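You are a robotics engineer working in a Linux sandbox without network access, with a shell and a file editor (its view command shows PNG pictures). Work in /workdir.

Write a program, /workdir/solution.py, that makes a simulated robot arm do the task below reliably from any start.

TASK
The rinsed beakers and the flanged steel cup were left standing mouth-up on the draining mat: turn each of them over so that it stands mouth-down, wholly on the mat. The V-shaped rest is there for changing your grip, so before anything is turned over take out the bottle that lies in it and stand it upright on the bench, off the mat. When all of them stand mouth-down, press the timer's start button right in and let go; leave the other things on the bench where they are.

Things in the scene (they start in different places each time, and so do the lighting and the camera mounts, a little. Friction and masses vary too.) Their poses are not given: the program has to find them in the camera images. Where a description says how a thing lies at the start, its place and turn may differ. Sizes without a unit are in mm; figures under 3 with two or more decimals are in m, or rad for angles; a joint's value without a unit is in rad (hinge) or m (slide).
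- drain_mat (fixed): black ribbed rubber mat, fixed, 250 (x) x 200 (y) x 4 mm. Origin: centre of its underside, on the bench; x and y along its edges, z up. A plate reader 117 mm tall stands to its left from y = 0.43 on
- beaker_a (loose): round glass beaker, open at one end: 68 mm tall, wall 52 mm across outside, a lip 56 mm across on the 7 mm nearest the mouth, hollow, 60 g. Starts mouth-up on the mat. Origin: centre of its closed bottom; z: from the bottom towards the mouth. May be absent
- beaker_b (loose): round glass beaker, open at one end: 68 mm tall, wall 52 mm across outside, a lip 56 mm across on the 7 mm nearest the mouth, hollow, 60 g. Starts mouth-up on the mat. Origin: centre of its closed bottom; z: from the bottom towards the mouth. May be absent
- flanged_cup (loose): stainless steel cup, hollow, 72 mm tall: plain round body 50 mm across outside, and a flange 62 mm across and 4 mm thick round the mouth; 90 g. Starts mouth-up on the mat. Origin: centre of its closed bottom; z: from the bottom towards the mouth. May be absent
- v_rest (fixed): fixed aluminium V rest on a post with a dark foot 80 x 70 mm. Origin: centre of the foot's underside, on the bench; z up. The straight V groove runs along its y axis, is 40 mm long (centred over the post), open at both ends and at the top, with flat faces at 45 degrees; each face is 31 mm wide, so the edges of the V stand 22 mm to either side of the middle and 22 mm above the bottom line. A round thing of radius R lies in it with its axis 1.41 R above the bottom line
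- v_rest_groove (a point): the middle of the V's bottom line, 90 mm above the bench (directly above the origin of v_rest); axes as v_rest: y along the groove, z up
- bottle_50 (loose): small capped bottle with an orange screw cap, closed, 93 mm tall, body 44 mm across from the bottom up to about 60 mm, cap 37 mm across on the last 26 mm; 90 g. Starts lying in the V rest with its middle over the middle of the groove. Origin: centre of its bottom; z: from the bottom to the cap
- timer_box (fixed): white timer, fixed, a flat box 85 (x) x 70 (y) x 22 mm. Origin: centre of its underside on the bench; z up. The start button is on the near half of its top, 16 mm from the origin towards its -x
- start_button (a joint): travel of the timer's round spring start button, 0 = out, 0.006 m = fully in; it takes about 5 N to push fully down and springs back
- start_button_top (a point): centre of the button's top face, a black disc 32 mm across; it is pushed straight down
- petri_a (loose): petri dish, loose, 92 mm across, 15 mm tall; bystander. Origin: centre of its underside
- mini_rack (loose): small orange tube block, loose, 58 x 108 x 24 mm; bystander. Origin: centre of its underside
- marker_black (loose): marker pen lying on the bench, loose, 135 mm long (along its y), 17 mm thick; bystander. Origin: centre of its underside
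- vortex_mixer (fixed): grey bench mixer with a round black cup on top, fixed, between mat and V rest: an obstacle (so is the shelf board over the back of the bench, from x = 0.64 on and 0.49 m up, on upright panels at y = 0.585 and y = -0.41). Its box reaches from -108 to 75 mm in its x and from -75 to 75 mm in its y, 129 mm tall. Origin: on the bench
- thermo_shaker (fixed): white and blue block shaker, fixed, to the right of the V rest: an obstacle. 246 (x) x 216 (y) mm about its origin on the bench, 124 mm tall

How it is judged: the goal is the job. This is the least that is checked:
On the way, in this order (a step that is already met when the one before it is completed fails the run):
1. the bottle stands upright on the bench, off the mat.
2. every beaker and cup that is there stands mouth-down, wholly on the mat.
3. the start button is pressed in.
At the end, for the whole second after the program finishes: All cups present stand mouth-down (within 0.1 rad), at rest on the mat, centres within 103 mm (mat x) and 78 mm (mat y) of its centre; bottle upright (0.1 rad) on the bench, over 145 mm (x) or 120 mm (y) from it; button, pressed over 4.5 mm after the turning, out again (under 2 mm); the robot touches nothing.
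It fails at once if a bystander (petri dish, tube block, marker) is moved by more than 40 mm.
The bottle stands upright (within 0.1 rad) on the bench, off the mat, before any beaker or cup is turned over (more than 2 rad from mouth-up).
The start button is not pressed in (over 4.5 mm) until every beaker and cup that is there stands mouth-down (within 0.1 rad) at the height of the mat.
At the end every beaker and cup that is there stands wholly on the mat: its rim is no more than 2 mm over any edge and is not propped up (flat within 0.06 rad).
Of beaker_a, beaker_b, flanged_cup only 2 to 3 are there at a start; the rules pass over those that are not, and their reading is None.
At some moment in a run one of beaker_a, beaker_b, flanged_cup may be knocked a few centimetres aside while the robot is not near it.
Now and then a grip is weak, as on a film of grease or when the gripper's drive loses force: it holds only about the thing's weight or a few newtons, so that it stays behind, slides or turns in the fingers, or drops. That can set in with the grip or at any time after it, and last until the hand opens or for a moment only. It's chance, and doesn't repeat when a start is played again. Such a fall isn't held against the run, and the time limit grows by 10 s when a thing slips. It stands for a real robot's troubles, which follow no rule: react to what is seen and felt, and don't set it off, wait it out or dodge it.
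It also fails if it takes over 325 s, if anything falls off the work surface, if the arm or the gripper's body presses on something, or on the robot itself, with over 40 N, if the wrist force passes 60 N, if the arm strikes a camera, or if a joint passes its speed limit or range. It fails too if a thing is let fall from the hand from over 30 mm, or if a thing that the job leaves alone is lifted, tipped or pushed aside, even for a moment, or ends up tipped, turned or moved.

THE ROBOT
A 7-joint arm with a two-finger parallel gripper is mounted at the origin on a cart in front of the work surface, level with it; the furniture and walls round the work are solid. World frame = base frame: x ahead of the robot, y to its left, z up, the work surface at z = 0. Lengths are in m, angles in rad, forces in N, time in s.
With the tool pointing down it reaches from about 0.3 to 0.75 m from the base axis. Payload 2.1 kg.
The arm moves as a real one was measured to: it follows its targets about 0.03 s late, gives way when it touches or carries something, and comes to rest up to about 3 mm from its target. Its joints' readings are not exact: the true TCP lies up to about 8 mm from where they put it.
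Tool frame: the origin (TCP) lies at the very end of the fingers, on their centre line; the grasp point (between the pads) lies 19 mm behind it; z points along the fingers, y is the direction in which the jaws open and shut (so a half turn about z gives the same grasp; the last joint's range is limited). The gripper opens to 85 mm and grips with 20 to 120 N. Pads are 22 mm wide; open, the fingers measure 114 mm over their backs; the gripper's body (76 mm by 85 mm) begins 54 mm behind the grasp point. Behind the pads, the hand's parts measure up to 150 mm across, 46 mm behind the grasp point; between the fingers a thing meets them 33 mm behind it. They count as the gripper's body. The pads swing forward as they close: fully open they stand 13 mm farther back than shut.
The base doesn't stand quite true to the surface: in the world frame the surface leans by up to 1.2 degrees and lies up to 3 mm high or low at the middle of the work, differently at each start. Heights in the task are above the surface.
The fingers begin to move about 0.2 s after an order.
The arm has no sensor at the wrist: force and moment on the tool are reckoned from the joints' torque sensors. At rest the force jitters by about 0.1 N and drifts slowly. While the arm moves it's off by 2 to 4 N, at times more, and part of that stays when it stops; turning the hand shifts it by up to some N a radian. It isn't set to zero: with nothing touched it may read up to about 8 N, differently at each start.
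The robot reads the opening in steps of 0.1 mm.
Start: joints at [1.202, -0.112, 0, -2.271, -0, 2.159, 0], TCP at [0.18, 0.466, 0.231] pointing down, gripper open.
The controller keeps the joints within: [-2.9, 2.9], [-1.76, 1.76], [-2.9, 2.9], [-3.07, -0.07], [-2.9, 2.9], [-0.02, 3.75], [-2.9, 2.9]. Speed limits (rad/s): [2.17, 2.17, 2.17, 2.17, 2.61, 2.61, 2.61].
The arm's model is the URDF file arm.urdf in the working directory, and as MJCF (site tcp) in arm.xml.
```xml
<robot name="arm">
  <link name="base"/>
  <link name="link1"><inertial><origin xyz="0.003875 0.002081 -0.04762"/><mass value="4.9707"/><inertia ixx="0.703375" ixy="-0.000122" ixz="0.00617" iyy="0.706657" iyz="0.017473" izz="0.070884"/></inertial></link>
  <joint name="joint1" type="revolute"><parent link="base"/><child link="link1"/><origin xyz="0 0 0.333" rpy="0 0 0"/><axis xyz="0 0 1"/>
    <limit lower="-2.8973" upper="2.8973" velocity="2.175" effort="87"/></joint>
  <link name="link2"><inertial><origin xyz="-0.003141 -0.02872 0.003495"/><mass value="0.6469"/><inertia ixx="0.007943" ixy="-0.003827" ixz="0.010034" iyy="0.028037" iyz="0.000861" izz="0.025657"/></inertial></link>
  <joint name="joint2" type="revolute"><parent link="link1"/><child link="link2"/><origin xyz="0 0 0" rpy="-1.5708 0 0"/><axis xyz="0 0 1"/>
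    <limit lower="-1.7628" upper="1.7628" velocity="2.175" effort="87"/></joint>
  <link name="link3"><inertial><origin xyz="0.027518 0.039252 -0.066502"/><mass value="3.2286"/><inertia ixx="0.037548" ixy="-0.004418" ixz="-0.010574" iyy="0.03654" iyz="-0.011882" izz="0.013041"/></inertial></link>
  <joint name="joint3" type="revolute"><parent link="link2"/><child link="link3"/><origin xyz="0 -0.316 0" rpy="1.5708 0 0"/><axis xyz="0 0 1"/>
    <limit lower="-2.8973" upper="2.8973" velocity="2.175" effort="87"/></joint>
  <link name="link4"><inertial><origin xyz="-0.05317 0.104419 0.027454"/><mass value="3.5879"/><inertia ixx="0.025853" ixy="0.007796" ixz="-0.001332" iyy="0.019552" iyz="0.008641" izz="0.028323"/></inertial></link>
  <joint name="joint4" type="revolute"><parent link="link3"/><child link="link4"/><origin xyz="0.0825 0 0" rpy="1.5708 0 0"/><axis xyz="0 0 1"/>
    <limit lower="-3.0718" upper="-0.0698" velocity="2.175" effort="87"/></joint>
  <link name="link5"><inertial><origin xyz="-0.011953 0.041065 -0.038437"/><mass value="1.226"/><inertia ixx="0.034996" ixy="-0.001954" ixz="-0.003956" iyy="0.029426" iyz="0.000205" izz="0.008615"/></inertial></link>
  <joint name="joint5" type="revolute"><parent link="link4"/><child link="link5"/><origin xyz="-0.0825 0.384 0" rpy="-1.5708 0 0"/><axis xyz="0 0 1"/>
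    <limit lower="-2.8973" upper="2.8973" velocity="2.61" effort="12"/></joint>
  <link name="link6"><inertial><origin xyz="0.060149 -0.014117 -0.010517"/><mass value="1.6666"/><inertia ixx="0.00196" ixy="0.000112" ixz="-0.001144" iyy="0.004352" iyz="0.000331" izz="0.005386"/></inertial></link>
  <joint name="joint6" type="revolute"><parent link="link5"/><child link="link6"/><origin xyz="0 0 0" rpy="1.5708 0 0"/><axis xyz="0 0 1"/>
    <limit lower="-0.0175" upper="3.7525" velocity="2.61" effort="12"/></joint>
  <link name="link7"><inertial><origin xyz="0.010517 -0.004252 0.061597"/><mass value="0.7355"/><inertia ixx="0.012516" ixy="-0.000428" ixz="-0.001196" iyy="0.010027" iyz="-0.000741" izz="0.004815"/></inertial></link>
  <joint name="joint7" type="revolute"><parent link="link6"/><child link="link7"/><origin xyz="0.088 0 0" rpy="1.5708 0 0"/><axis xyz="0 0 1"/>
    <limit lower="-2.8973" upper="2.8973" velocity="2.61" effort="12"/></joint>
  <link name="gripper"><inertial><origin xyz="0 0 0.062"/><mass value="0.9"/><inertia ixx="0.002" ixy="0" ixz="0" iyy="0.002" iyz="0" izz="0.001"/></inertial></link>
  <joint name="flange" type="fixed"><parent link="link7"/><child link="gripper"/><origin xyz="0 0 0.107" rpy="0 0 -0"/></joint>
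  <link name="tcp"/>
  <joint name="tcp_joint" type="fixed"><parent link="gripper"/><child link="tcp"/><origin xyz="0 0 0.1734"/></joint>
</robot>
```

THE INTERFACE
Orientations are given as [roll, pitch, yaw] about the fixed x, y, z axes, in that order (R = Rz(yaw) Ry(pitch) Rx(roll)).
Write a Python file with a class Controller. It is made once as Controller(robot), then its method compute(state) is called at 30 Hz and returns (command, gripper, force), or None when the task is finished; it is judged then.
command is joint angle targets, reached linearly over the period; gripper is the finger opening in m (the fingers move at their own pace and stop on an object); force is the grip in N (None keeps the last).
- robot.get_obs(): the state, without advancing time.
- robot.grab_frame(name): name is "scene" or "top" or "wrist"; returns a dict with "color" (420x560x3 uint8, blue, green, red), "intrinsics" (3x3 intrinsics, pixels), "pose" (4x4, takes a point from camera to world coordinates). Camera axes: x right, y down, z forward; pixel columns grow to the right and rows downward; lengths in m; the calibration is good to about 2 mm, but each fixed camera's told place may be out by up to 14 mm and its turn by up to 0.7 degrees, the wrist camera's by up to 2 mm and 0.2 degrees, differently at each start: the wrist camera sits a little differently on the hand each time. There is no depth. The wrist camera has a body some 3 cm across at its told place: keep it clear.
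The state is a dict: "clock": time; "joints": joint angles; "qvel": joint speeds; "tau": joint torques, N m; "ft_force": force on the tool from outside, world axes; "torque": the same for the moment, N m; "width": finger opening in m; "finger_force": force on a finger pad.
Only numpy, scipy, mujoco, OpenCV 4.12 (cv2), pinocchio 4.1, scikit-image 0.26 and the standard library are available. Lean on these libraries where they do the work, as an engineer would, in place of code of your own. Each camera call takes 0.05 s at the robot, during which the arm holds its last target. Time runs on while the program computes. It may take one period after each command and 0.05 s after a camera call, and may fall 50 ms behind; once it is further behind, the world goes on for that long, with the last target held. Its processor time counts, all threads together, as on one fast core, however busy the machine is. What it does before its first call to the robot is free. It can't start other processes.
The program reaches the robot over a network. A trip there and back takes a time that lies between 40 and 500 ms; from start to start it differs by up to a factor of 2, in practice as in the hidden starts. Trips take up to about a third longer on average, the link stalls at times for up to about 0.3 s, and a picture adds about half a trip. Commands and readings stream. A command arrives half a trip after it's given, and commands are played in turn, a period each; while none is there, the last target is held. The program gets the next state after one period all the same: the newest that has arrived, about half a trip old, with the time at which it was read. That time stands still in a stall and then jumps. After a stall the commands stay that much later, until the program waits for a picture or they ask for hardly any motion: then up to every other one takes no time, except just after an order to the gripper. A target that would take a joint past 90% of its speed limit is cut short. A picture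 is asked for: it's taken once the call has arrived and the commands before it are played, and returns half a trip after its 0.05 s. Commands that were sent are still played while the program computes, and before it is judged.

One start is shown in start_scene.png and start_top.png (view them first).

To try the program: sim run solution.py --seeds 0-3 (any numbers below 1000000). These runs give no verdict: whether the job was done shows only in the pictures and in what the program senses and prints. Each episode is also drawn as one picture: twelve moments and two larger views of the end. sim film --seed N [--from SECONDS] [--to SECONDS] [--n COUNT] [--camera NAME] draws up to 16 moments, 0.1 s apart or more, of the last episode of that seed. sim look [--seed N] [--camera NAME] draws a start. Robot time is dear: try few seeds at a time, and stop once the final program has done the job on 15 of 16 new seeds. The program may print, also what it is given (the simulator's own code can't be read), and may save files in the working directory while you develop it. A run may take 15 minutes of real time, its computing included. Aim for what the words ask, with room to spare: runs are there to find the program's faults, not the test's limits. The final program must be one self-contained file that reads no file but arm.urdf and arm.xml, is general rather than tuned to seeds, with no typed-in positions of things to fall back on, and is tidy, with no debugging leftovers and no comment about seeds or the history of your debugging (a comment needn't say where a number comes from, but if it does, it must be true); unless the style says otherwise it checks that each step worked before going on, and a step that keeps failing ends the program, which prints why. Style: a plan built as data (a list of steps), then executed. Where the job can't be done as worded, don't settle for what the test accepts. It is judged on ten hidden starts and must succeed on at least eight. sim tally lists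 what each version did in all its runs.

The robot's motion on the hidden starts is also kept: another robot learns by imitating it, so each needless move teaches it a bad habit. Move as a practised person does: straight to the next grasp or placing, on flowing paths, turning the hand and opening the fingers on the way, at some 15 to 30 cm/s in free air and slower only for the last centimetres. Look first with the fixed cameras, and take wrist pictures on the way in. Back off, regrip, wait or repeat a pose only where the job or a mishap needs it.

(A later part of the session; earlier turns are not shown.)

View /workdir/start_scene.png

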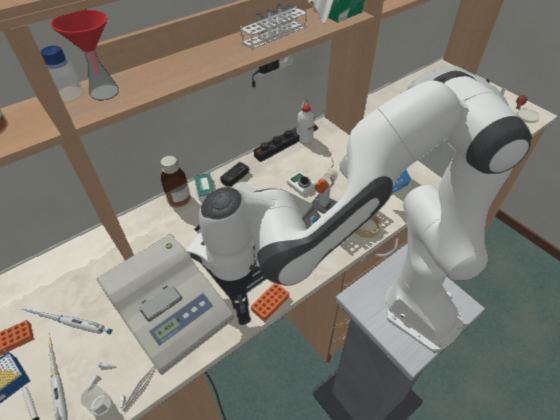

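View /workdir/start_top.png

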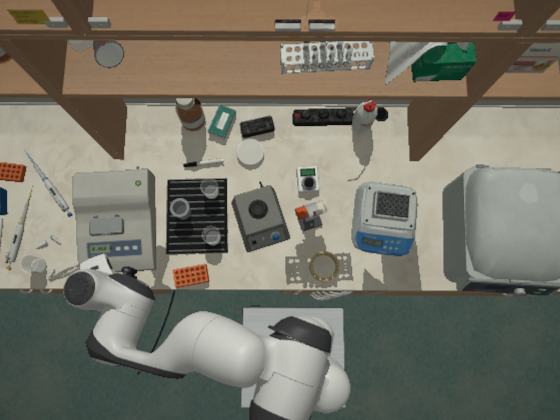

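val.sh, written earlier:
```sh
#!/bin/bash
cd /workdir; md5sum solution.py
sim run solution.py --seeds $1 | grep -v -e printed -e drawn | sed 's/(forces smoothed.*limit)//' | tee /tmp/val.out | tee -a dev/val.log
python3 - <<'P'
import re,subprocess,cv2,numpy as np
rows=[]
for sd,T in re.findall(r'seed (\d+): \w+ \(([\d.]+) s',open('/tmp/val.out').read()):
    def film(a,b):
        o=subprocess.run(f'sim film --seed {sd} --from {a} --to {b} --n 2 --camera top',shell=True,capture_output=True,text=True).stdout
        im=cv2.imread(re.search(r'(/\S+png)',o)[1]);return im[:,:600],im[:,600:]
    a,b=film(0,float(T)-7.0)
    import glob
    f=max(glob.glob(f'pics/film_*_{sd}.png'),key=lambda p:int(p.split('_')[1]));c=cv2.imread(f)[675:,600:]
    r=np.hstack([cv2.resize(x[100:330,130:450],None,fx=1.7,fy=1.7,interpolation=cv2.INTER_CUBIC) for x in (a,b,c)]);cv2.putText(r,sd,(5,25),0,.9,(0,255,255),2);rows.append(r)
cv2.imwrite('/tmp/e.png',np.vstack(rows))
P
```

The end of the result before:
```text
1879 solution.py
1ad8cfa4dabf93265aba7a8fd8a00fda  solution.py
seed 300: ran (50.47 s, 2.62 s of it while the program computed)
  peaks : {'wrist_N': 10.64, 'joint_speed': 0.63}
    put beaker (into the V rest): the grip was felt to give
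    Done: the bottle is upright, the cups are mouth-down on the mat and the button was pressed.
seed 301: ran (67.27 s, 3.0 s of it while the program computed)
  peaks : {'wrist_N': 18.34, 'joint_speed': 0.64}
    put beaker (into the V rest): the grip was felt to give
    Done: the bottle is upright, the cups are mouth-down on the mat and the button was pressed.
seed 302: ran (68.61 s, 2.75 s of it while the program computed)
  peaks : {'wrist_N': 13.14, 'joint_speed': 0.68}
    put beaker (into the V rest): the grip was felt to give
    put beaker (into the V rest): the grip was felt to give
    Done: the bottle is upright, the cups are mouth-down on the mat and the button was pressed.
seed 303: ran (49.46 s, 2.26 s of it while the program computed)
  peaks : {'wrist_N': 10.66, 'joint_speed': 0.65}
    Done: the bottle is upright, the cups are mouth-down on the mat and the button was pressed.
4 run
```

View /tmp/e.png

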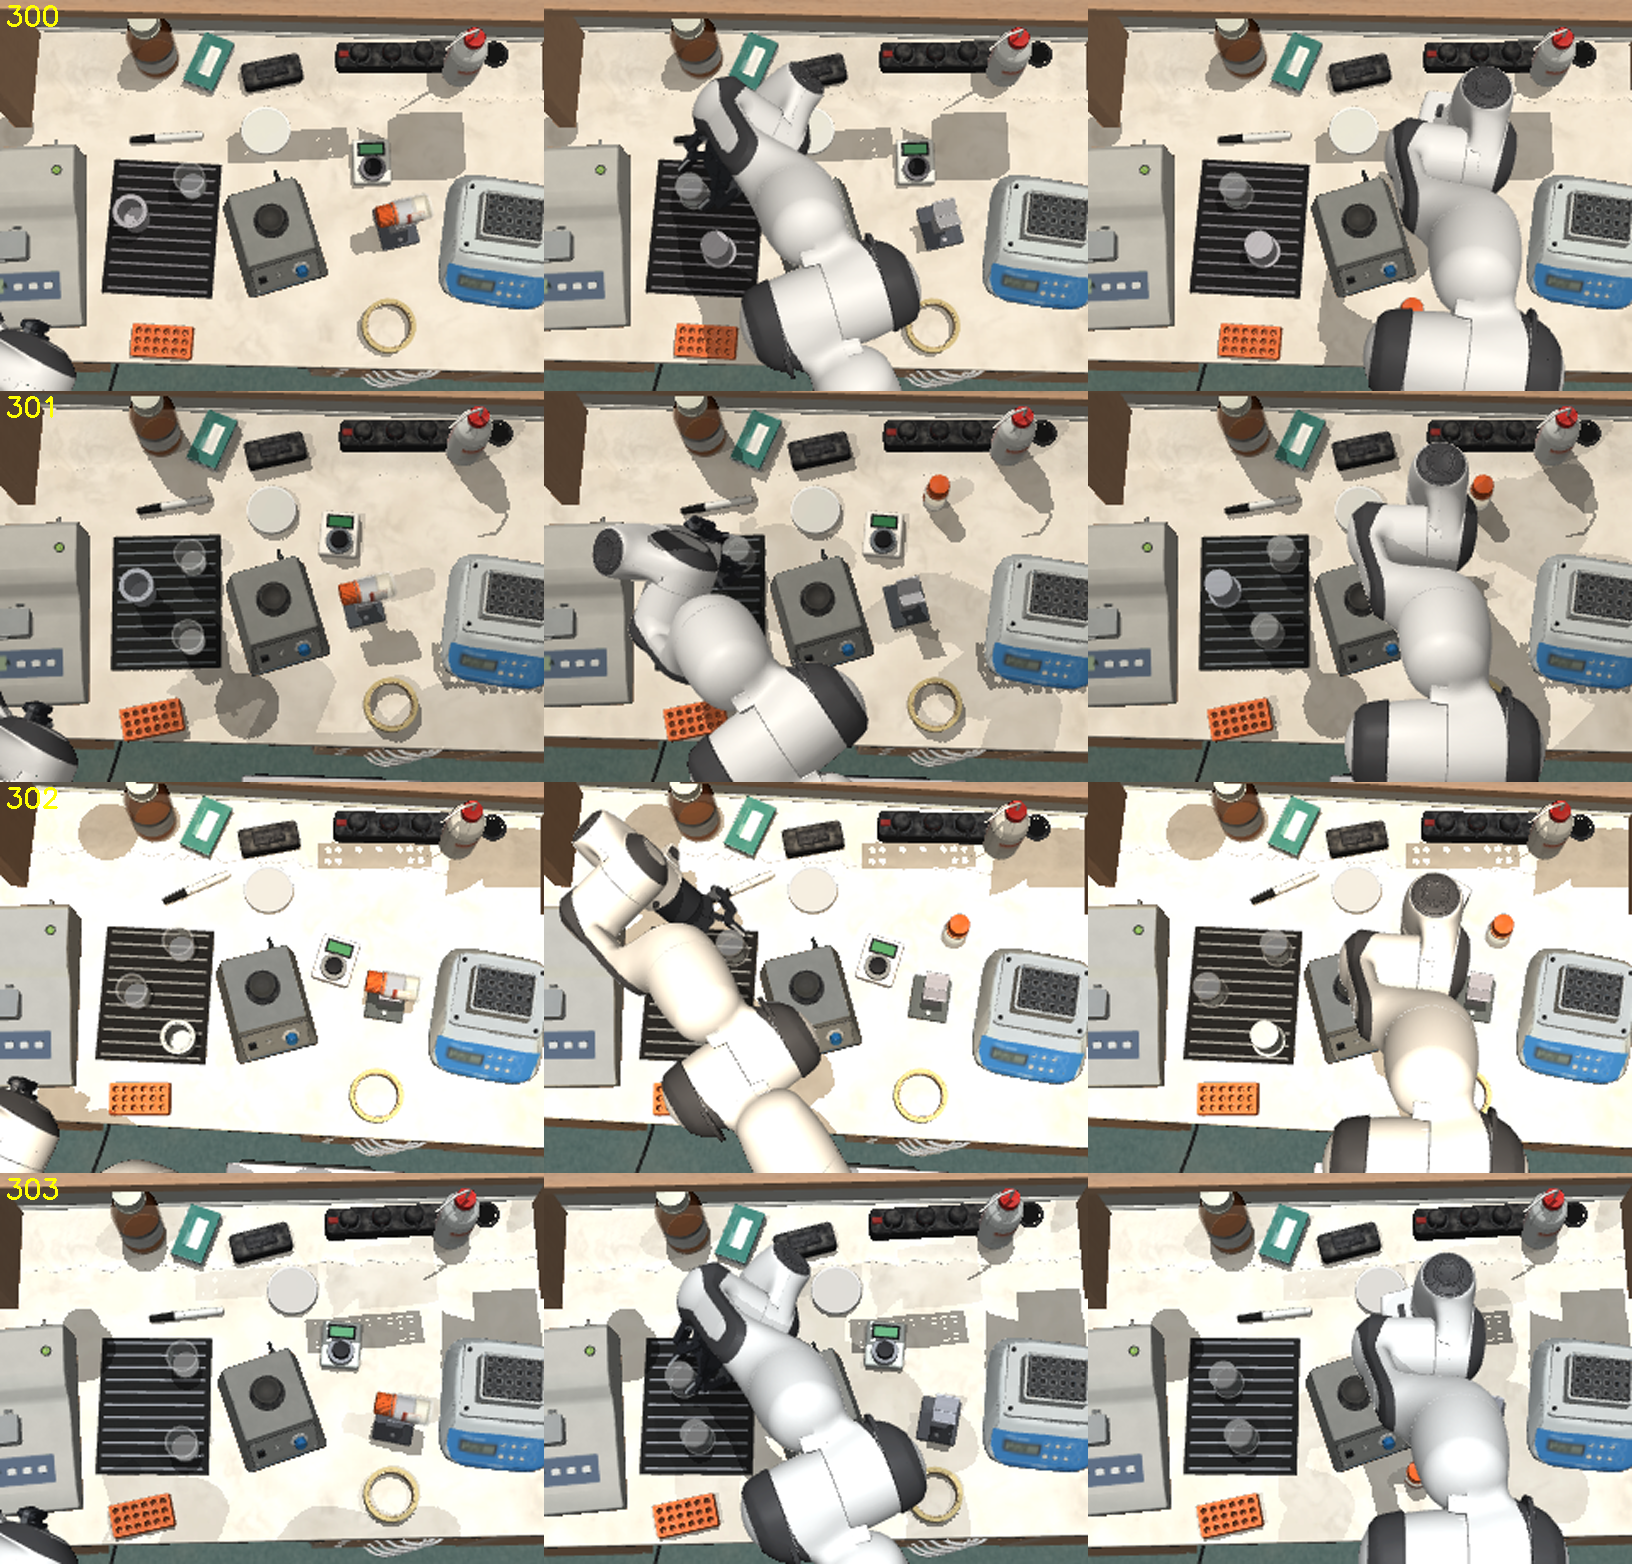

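```bash
cd /workdir && dev/val.sh 304-307
```

View /tmp/e.png

```text
1ad8cfa4dabf93265aba7a8fd8a00fda  solution.py
seed 304: ran (49.5 s, 1.68 s of it while the program computed)
  peaks : {'wrist_N': 23.76, 'joint_speed': 0.67}
    put beaker (mouth-down on the mat): the grip was felt to give
    Done: the bottle is upright, the cups are mouth-down on the mat and the button was pressed.
seed 305: ran (50.8 s, 2.13 s of it while the program computed)
  peaks : {'wrist_N': 12.55, 'joint_speed': 0.68}
    A beaker is no longer where it stood.
    Done: the bottle is upright, the cups are mouth-down on the mat and the button was pressed.
seed 306: ran (48.88 s, 2.17 s of it while the program computed)
  peaks : {'wrist_N': 15.55, 'joint_speed': 0.65}
    Done: the bottle is upright, the cups are mouth-down on the mat and the button was pressed.
seed 307: ran (56.1 s, 2.36 s of it while the program computed)
  peaks : {'wrist_N': 10.81, 'joint_speed': 0.63}
    put bottle (upright on the bench): the grip was felt to give
    put steel cup (into the V rest): the grip was felt to give
    put steel cup (into the V rest): it had to be put back on the mat instead
    Done: the bottle is upright, the cups are mouth-down on the mat and the button was pressed.
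4 run
```

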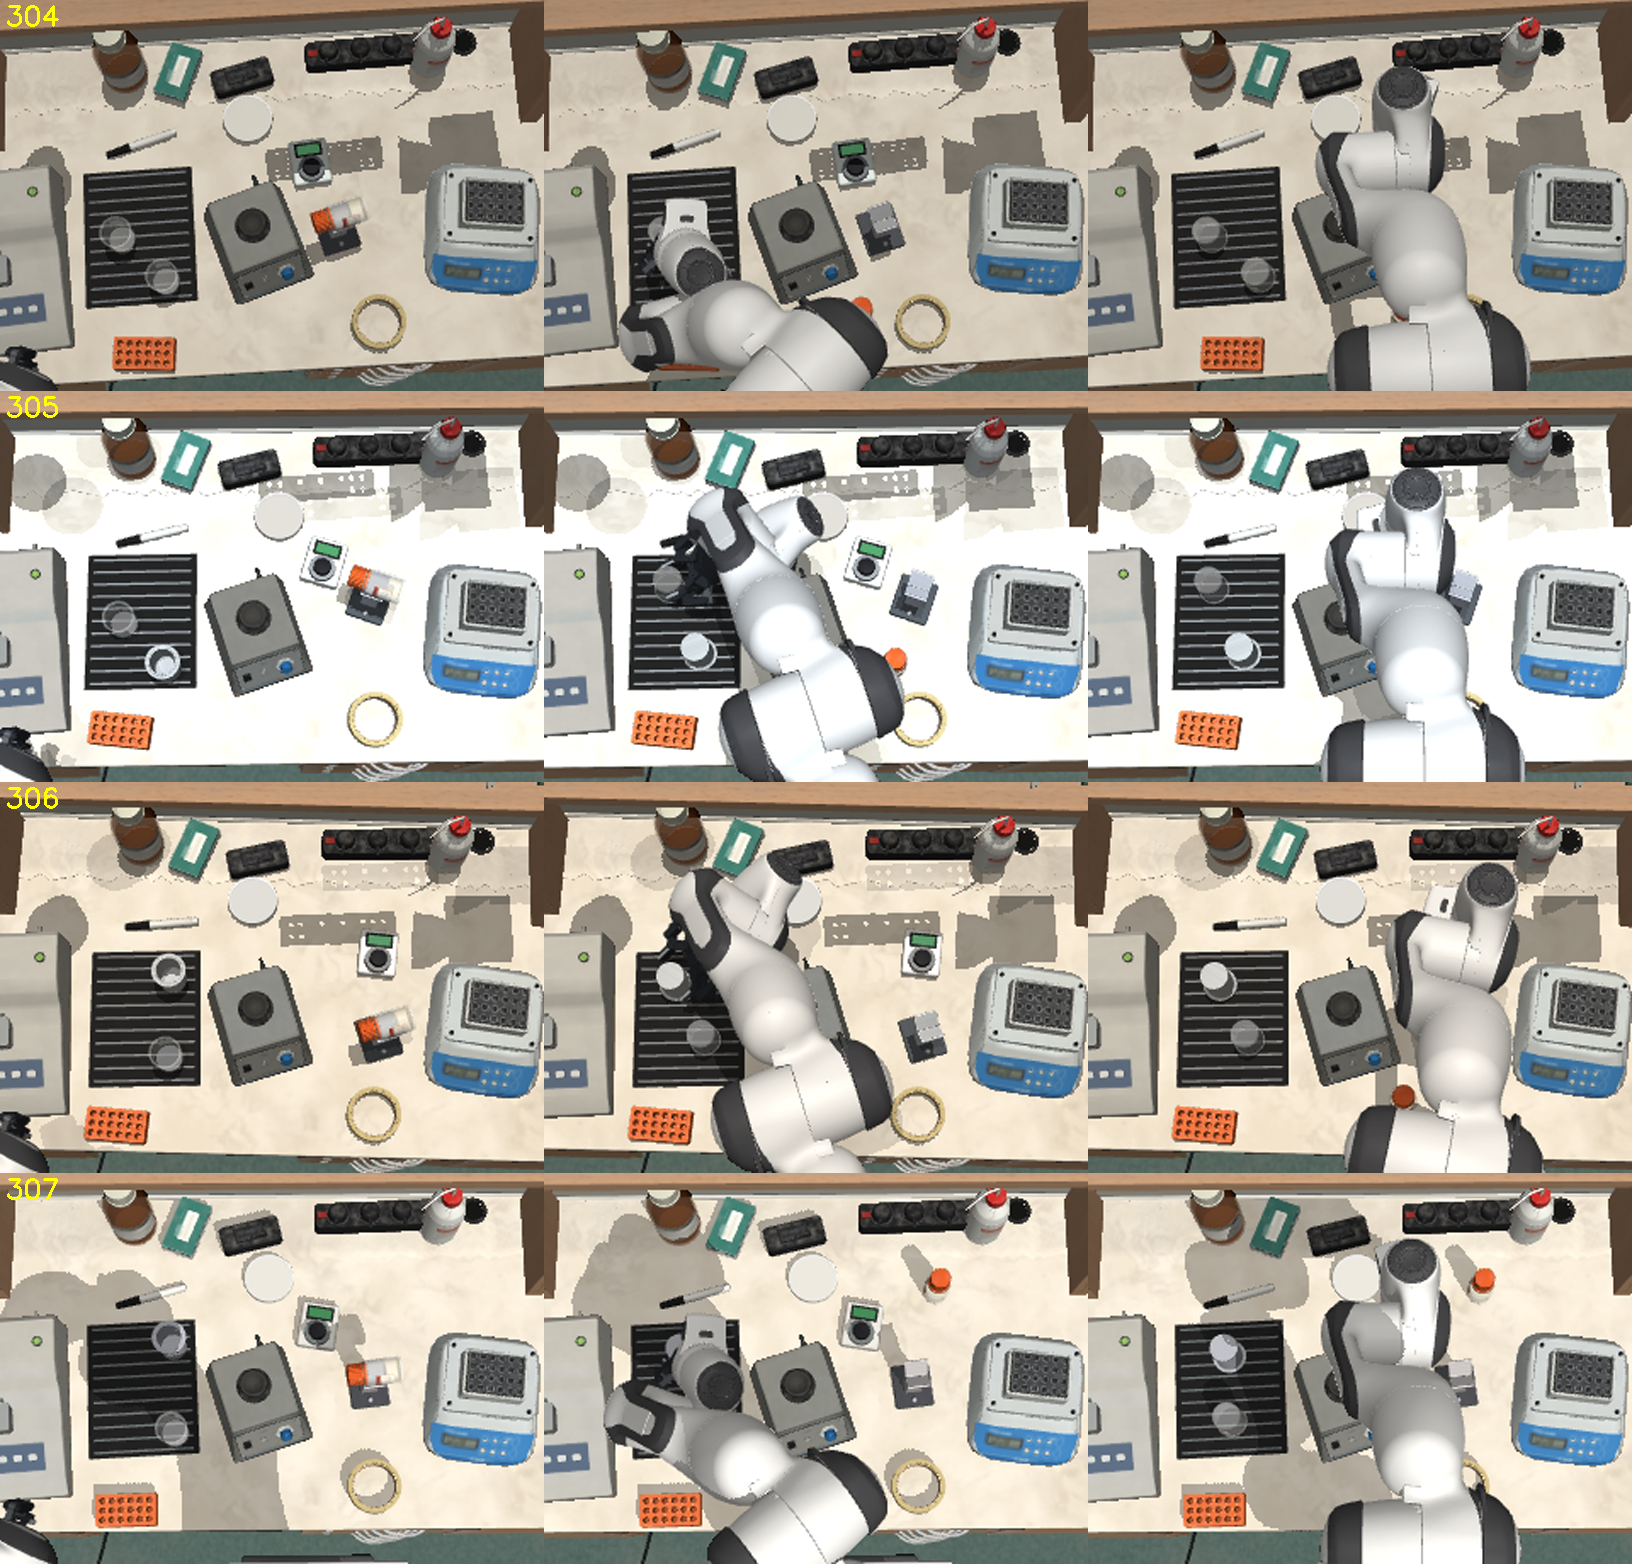

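```bash
cd /workdir && dev/val.sh 308-311
```

View /tmp/e.png

```text
1ad8cfa4dabf93265aba7a8fd8a00fda  solution.py
seed 308: ran (69.36 s, 3.59 s of it while the program computed)
  peaks : {'wrist_N': 10.33, 'joint_speed': 0.69}
    put steel cup (into the V rest): it has moved in the fingers
    put steel cup (into the V rest): it had to be put back on the mat instead
    A beaker is no longer where it stood.
    Done: the bottle is upright, the cups are mouth-down on the mat and the button was pressed.
seed 309: ran (50.82 s, 1.91 s of it while the program computed)
  peaks : {'wrist_N': 11.34, 'joint_speed': 0.66}
    A beaker is no longer where it stood.
    Done: the bottle is upright, the cups are mouth-down on the mat and the button was pressed.
seed 310: ran (48.84 s, 1.49 s of it while the program computed)
  peaks : {'wrist_N': 15.53, 'joint_speed': 0.65}
    Done: the bottle is upright, the cups are mouth-down on the mat and the button was pressed.
seed 311: ran (66.3 s, 3.27 s of it while the program computed)
  peaks : {'wrist_N': 16.94, 'joint_speed': 0.65}
    put beaker (into the V rest): the grip was felt to give
    A beaker is no longer where it stood.
    Done: the bottle is upright, the cups are mouth-down on the mat and the button was pressed.
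4 run
```

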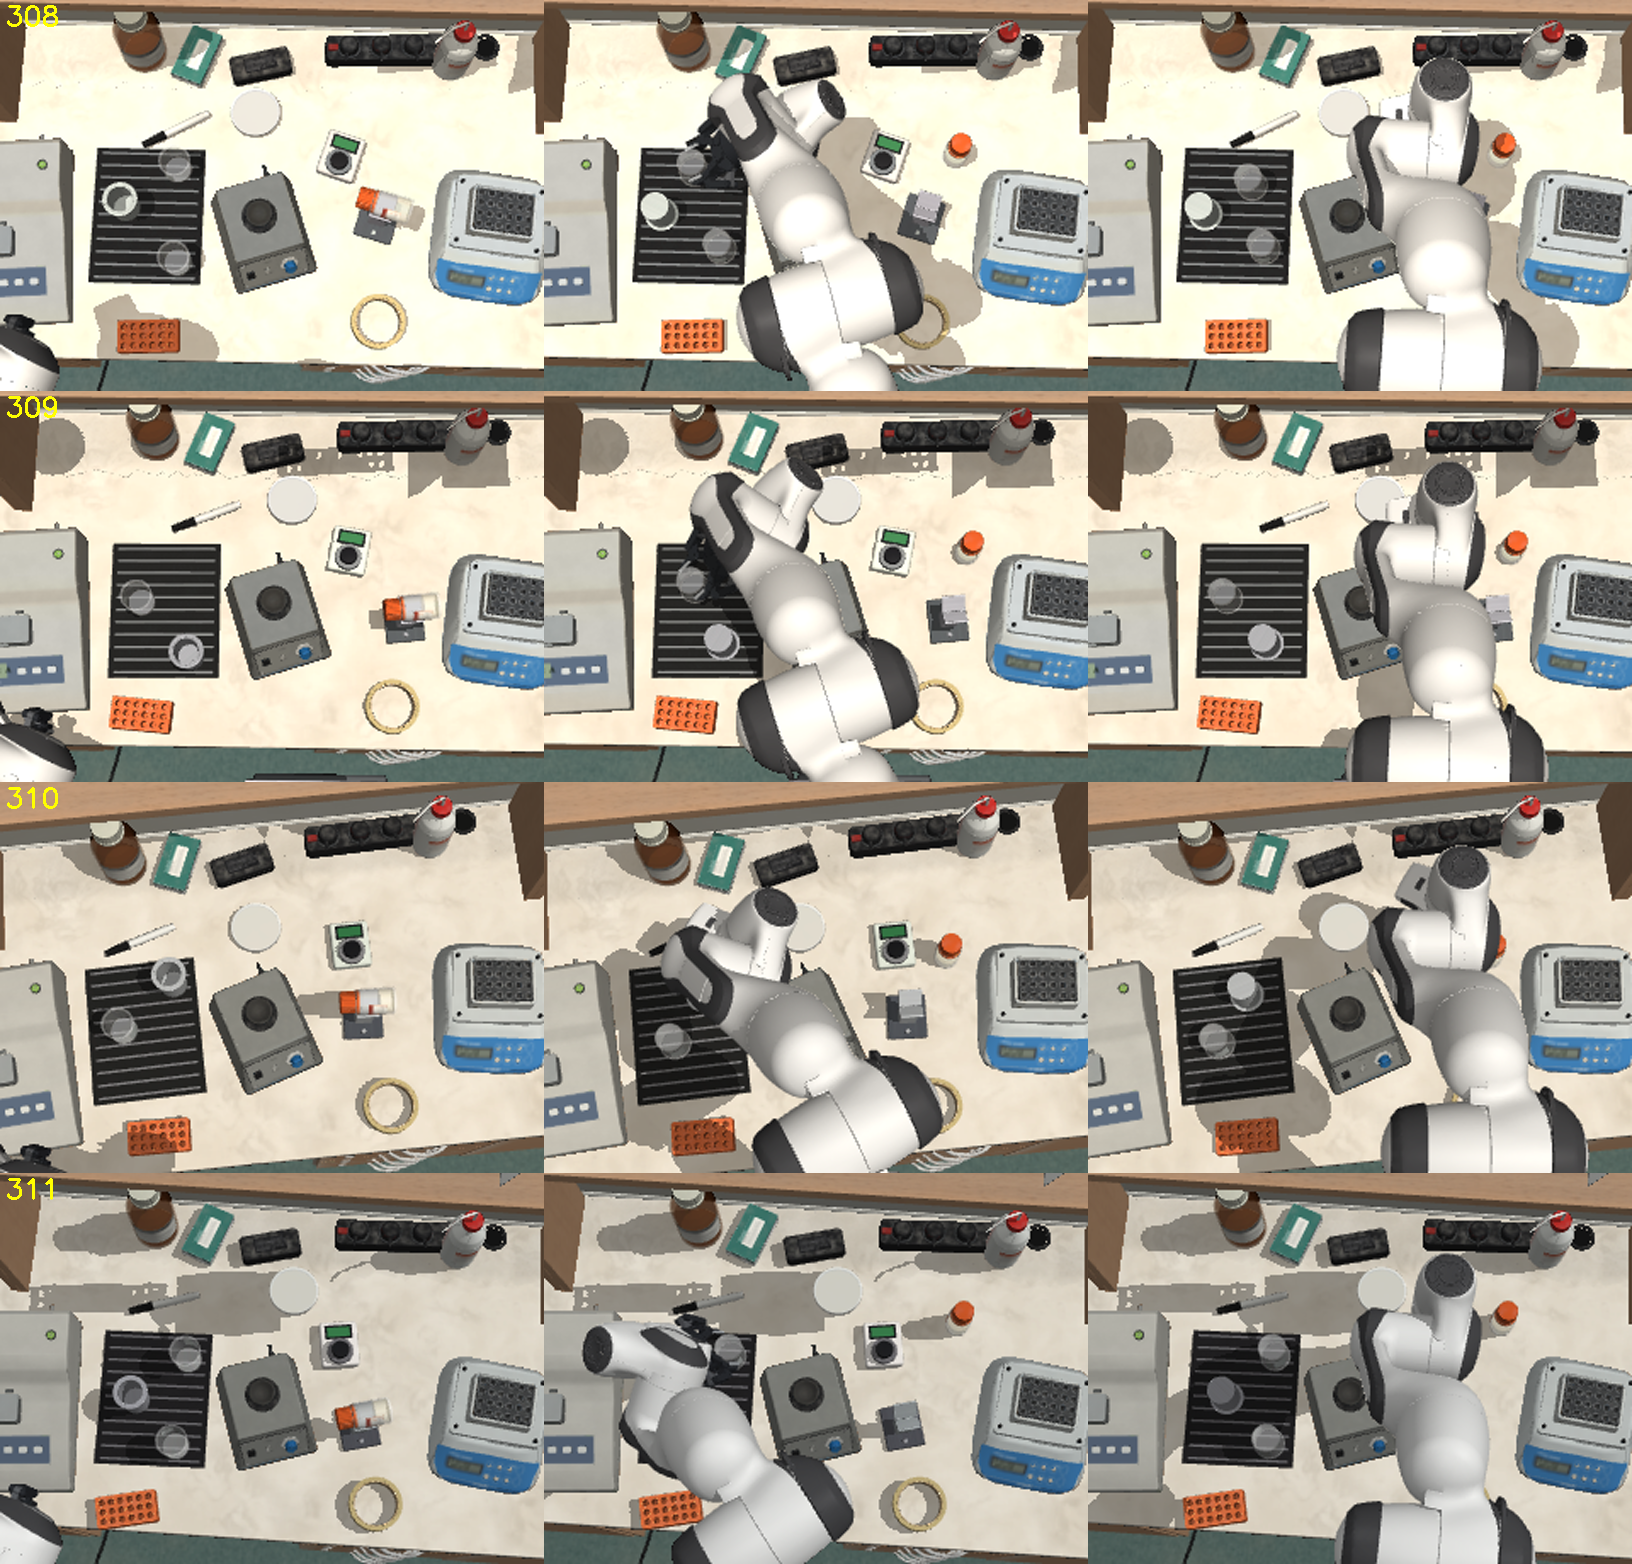

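```bash
cd /workdir && dev/val.sh 312-315
```

View /tmp/e.png

```text
1ad8cfa4dabf93265aba7a8fd8a00fda  solution.py
seed 312: ran (71.56 s, 3.47 s of it while the program computed)
  peaks : {'wrist_N': 22.18, 'joint_speed': 0.62}
    A beaker is no longer where it stood.
    put beaker (into the V rest): the grip was felt to give
    put beaker (mouth-down on the mat): the grip was felt to give
    Done: the bottle is upright, the cups are mouth-down on the mat and the button was pressed.
seed 313: ran (79.67 s, 3.51 s of it while the program computed)
  peaks : {'wrist_N': 10.6, 'joint_speed': 0.72}
    A steel cup is no longer where it stood.
    put beaker (mouth-down on the mat): the grip was felt to give
    put beaker (mouth-down on the mat): it had to be put into the V rest instead
    Done: the bottle is upright, the cups are mouth-down on the mat and the button was pressed.
seed 314: ran (75.51 s, 4.43 s of it while the program computed)
  peaks : {'wrist_N': 15.92, 'joint_speed': 0.66}
    put steel cup (mouth-down on the mat): the grip was felt to give
    A beaker is no longer where it stood.
    Done: the bottle is upright, the cups are mouth-down on the mat and the button was pressed.
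seed 315: ran (74.9 s, 3.27 s of it while the program computed)
  peaks : {'wrist_N': 16.94, 'joint_speed': 0.66}
    A beaker is no longer where it stood.
    press: the beaker is no longer where it was put
    Done: the bottle is upright, the cups are mouth-down on the mat and the button was pressed.
4 run
```

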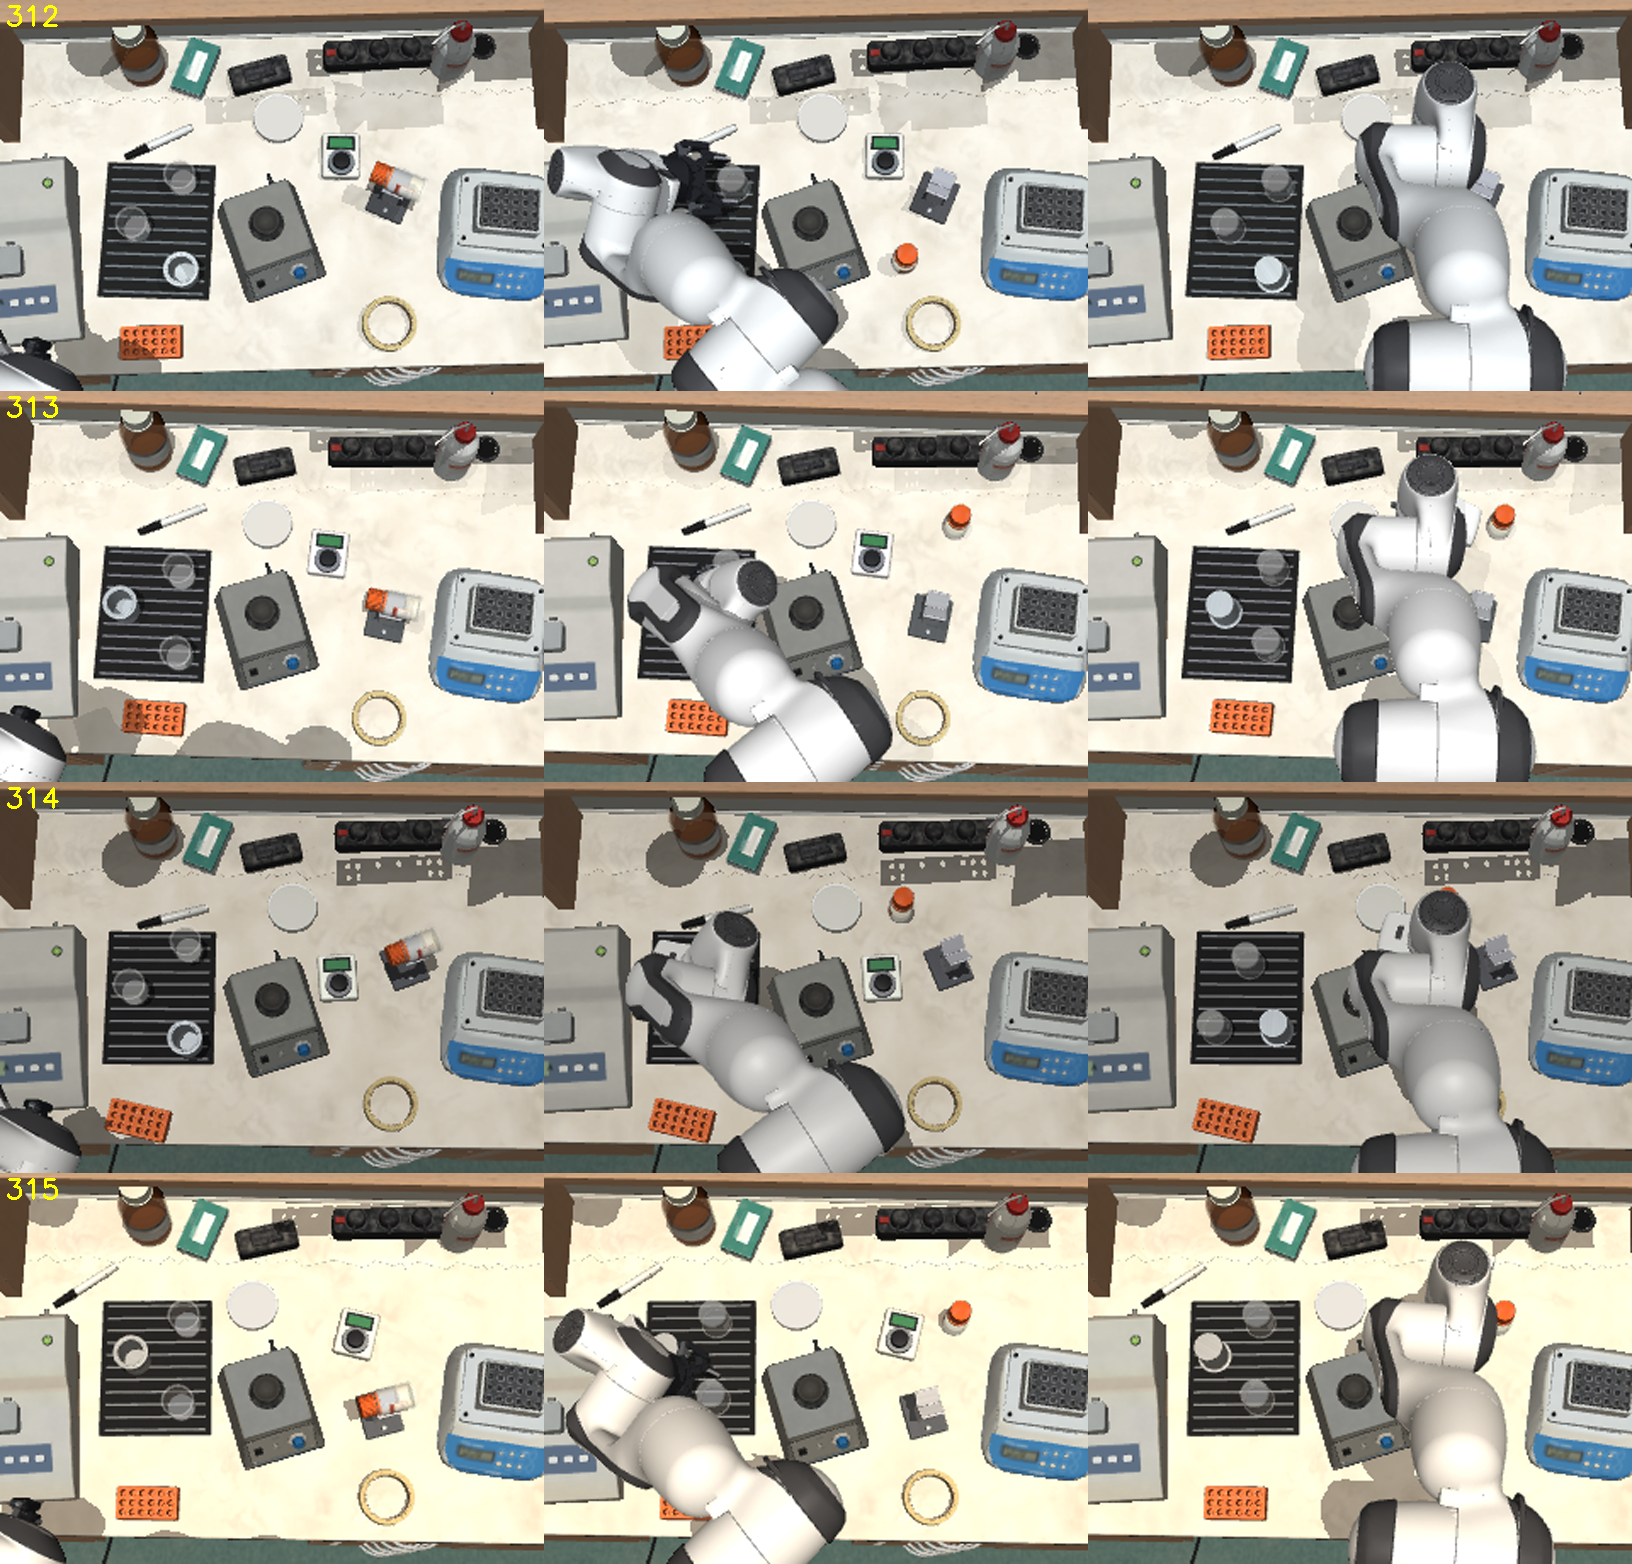

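```bash
cd /workdir && md5sum solution.py; sim tally | tail -12 | cut -c1-220; python3 - <<'P'
import re
R=re.split(r'seed (?=\d+: )',open('dev/val.log').read())[1:]
print(len(R),'done',sum('Done' in r for r in R),'knock',sum('no longer where it stood' in r for r in R),'slip runs',sum(('felt to give' in r or 'moved in the f' in r) for r in R),'events',sum(r.count('felt to give')+r.count('moved in the f') for r in R),'setdown',sum(r.count('instead') for r in R),'drop',sum('dropped' in r or 'behind' in r for r in R))
T=[float(re.search(r'\(([\d.]+) s',r)[1]) for r in R];print(min(T),max(T),max(float(re.search(r"wrist_N': ([\d.]+)",r)[1]) for r in R),max(float(re.search(r"speed': ([\d.]+)",r)[1]) for r in R))
P
```

```text
1ad8cfa4dabf93265aba7a8fd8a00fda  solution.py
version 9, dev/logged.py: 4 runs, on seeds 8-11; peak wrist force 16 N, highest fall 0 mm, largest shift of a thing to be left alone 0 mm
version 10, dev/logged.py: 3 runs, on seeds 12-14; peak wrist force 18 N, highest fall 85 mm, largest shift of a thing to be left alone 4 mm
version 11, dev/logged.py: 4 runs, on seeds 15-18; peak wrist force 15 N, highest fall 52 mm, largest shift of a thing to be left alone 0 mm
version 12, dev/logged.py: 3 runs, on seeds 15,17,19; peak wrist force 13 N, highest fall 79 mm, largest shift of a thing to be left alone 0 mm
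version 13, dev/logged.py: 6 runs, on seeds 20-25; peak wrist force 16 N, highest fall 1 mm, largest shift of a thing to be left alone 0 mm
version 14, dev/logged.py: 2 runs, on seeds 24,26; peak wrist force 11 N, highest fall 1 mm, largest shift of a thing to be left alone 0 mm
version 15, solution.py: 8 runs, on seeds 100-107; peak wrist force 21 N, highest fall 0 mm, largest shift of a thing to be left alone 14 mm
version 16, dev/logged.py: 1 runs, on seeds 105; peak wrist force 23 N, highest fall 0 mm, largest shift of a thing to be left alone 0 mm
version 17, solution.py: 16 runs, on seeds 200-215; peak wrist force 26 N, highest fall 1 mm, largest shift of a thing to be left alone 0 mm
version 18, dev/logged.py: 1 runs, on seeds 215; peak wrist force 0 N, highest fall 0 mm, largest shift of a thing to be left alone 0 mm
version 19, solution.py: 2 runs, on seeds 215,1143; peak wrist force 14 N, highest fall 0 mm, largest shift of a thing to be left alone 0 mm
version 20, solution.py as it stands: 16 runs, on seeds 300-315; peak wrist force 24 N, highest fall 0 mm, largest shift of a thing to be left alone 0 mm
16 done 16 knock 8 slip runs 10 events 13 setdown 3 drop 0
48.84 79.67 23.76 0.72
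```

```bash
cd /workdir && python3 - <<'P'
import re,subprocess,cv2,numpy as np,glob
rows=[]
for sd in range(100,108):
    o=subprocess.run(f'sim film --seed {sd} --from 0 --to 1 --n 2 --camera top',shell=True,capture_output=True,text=True).stdout
    a=cv2.imread(re.search(r'(/\S+png)',o)[1])[:,:600];f=min(glob.glob(f'pics/film_*_{sd}.png'),key=lambda p:int(p.split('_')[1]));c=cv2.imread(f)[675:,600:]
    m=np.dstack([cv2.cvtColor(x,cv2.COLOR_BGR2GRAY) for x in (a,a,c)])
    r=cv2.resize(m[100:330,130:450],None,fx=1.5,fy=1.5,interpolation=cv2.INTER_CUBIC);cv2.putText(r,str(sd),(5,25),0,.9,(0,255,255),2);rows.append(r)
cv2.imwrite('/tmp/e.png',np.vstack([np.hstack(rows[:4]),np.hstack(rows[4:])]))
P
```

View /tmp/e.png

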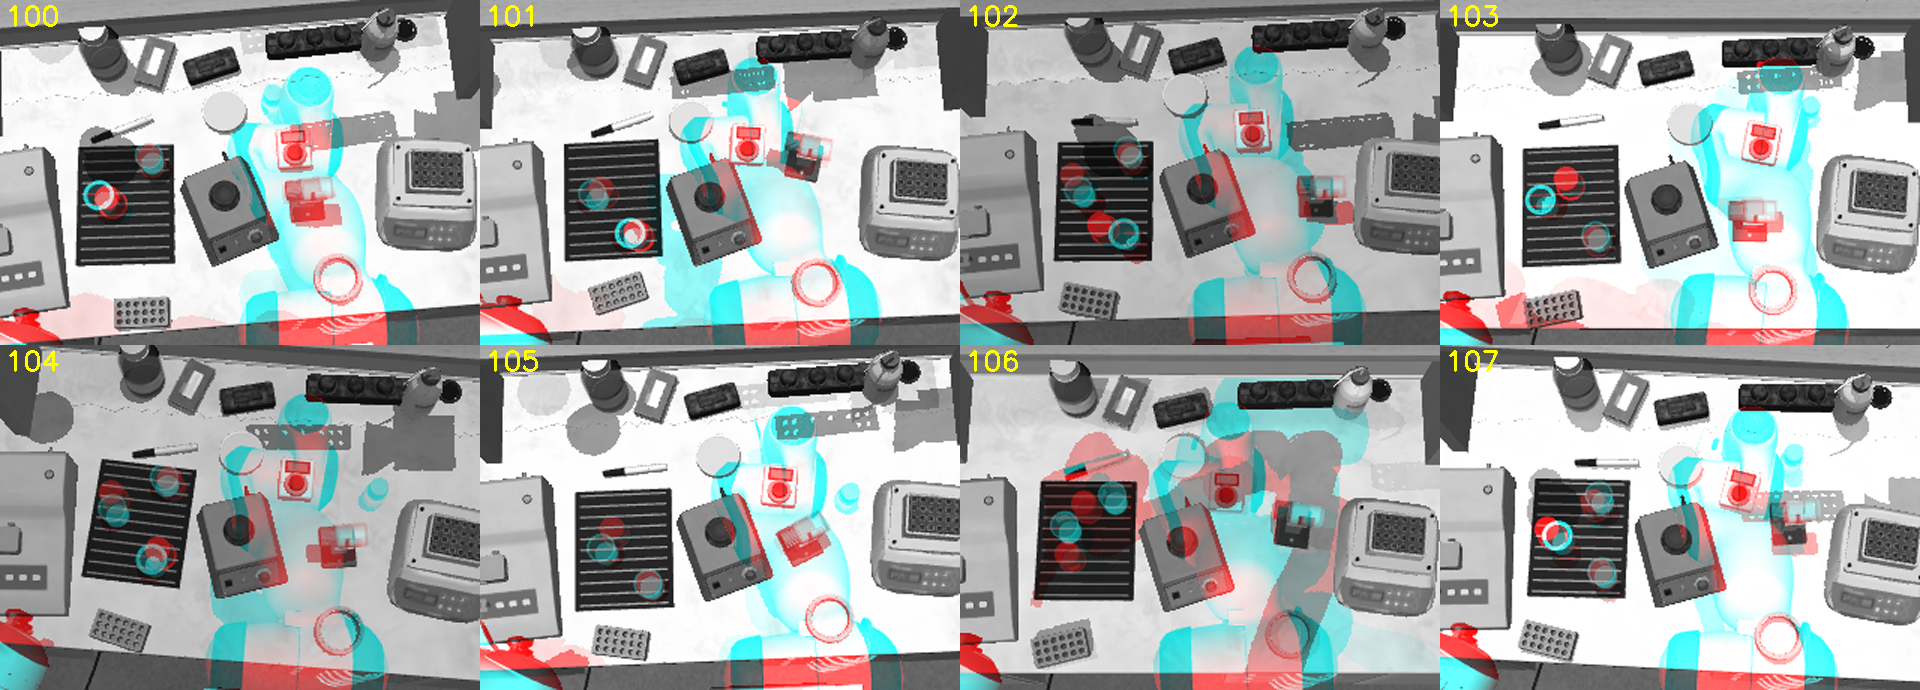

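```bash
cd /workdir && f=$(sim film --seed 106 --from 45 --to 57 --n 16 --camera top | grep -o '/.*png'); cp $f /tmp/a.png; f=$(sim film --seed 106 --from 50 --to 57 --n 12 --camera wrist | grep -o '/.*png'); cp $f /tmp/b.png
```

View /tmp/a.png

View /tmp/b.png

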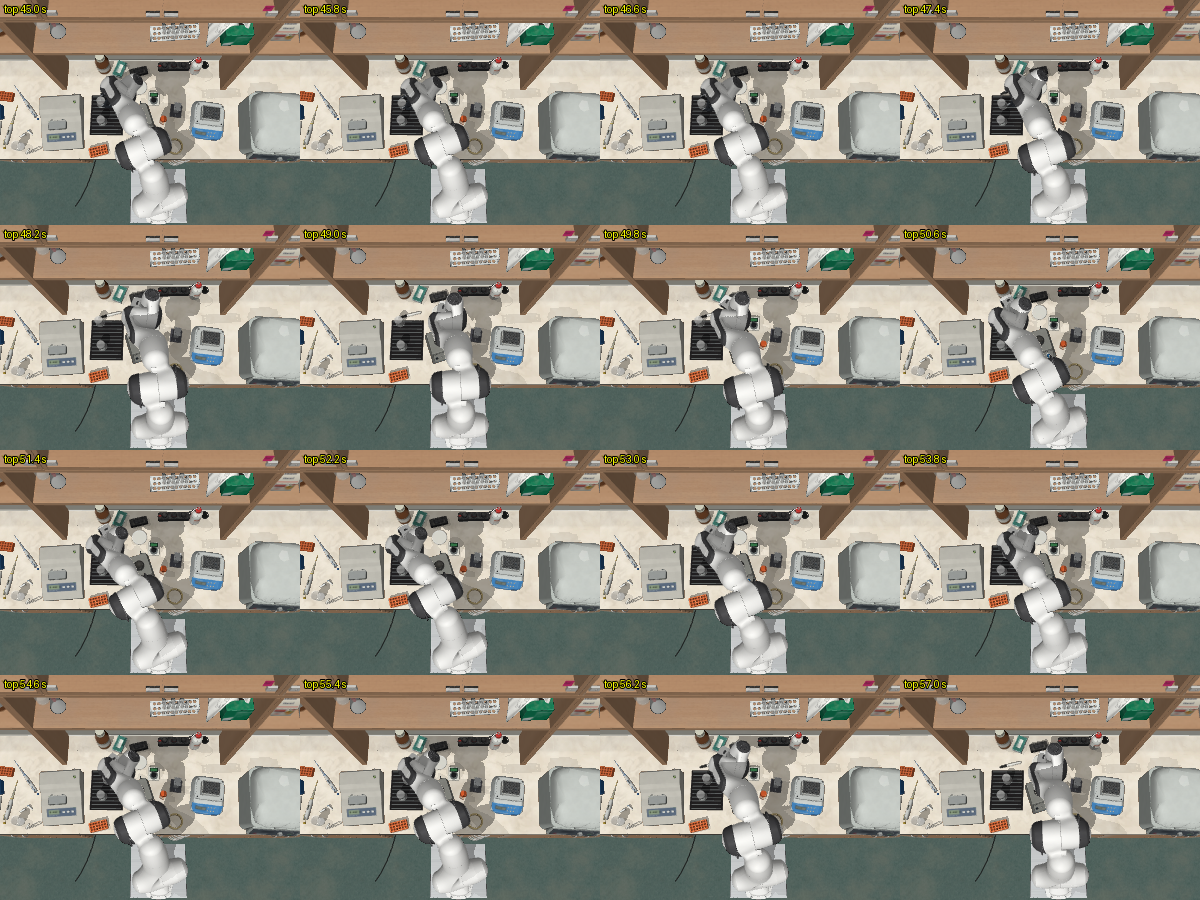

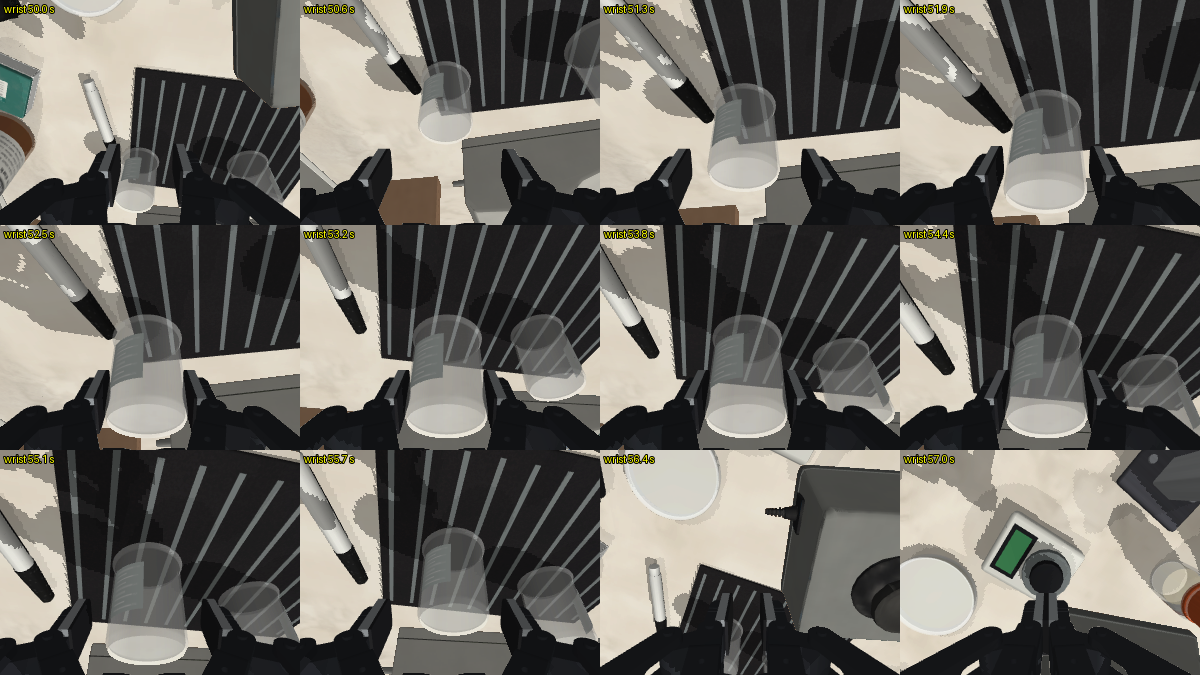

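```bash
cd /workdir && python3 - <<'P'
import re,subprocess,cv2,numpy as np
ims=[]
for a,b in ((0,40),(48.0,48.4),(49.0,60)):
    o=subprocess.run(f'sim film --seed 106 --from {a} --to {b} --n 2 --camera top',shell=True,capture_output=True,text=True).stdout
    im=cv2.imread(re.search(r'(/\S+png)',o)[1])
    for t,x in ((a,im[:,:600]),(b,im[:,600:])):
        r=cv2.resize(x[155:235,175:255],None,fx=4,fy=4,interpolation=cv2.INTER_CUBIC);cv2.line(r,(0,100),(320,100),(0,0,255));cv2.putText(r,f'{t}s',(5,22),0,.7,(0,255,255),2);ims.append(r)
cv2.imwrite('/tmp/a.png',np.hstack(ims))
P
```

View /tmp/a.png

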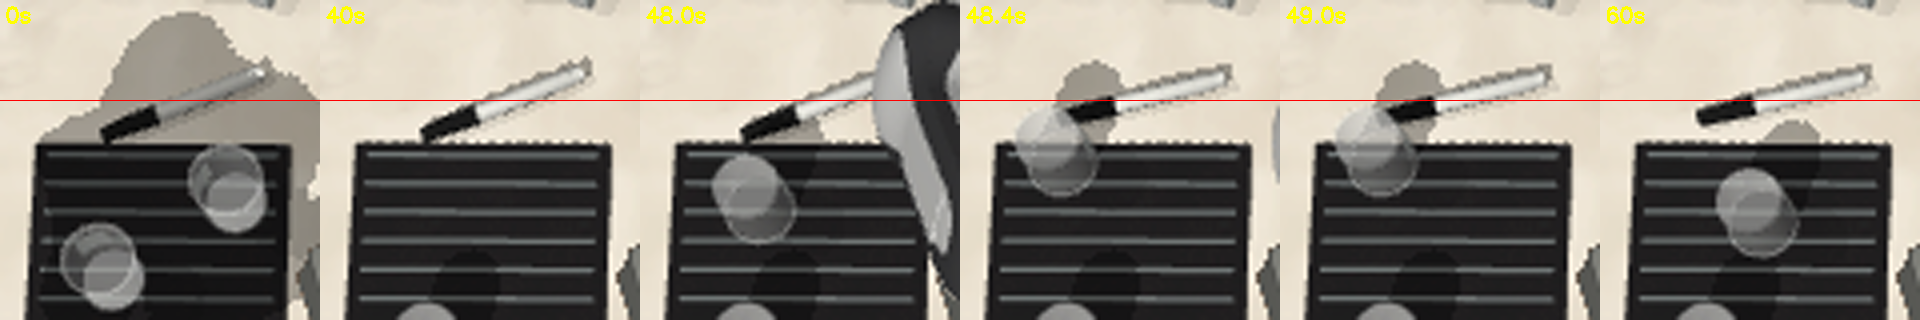

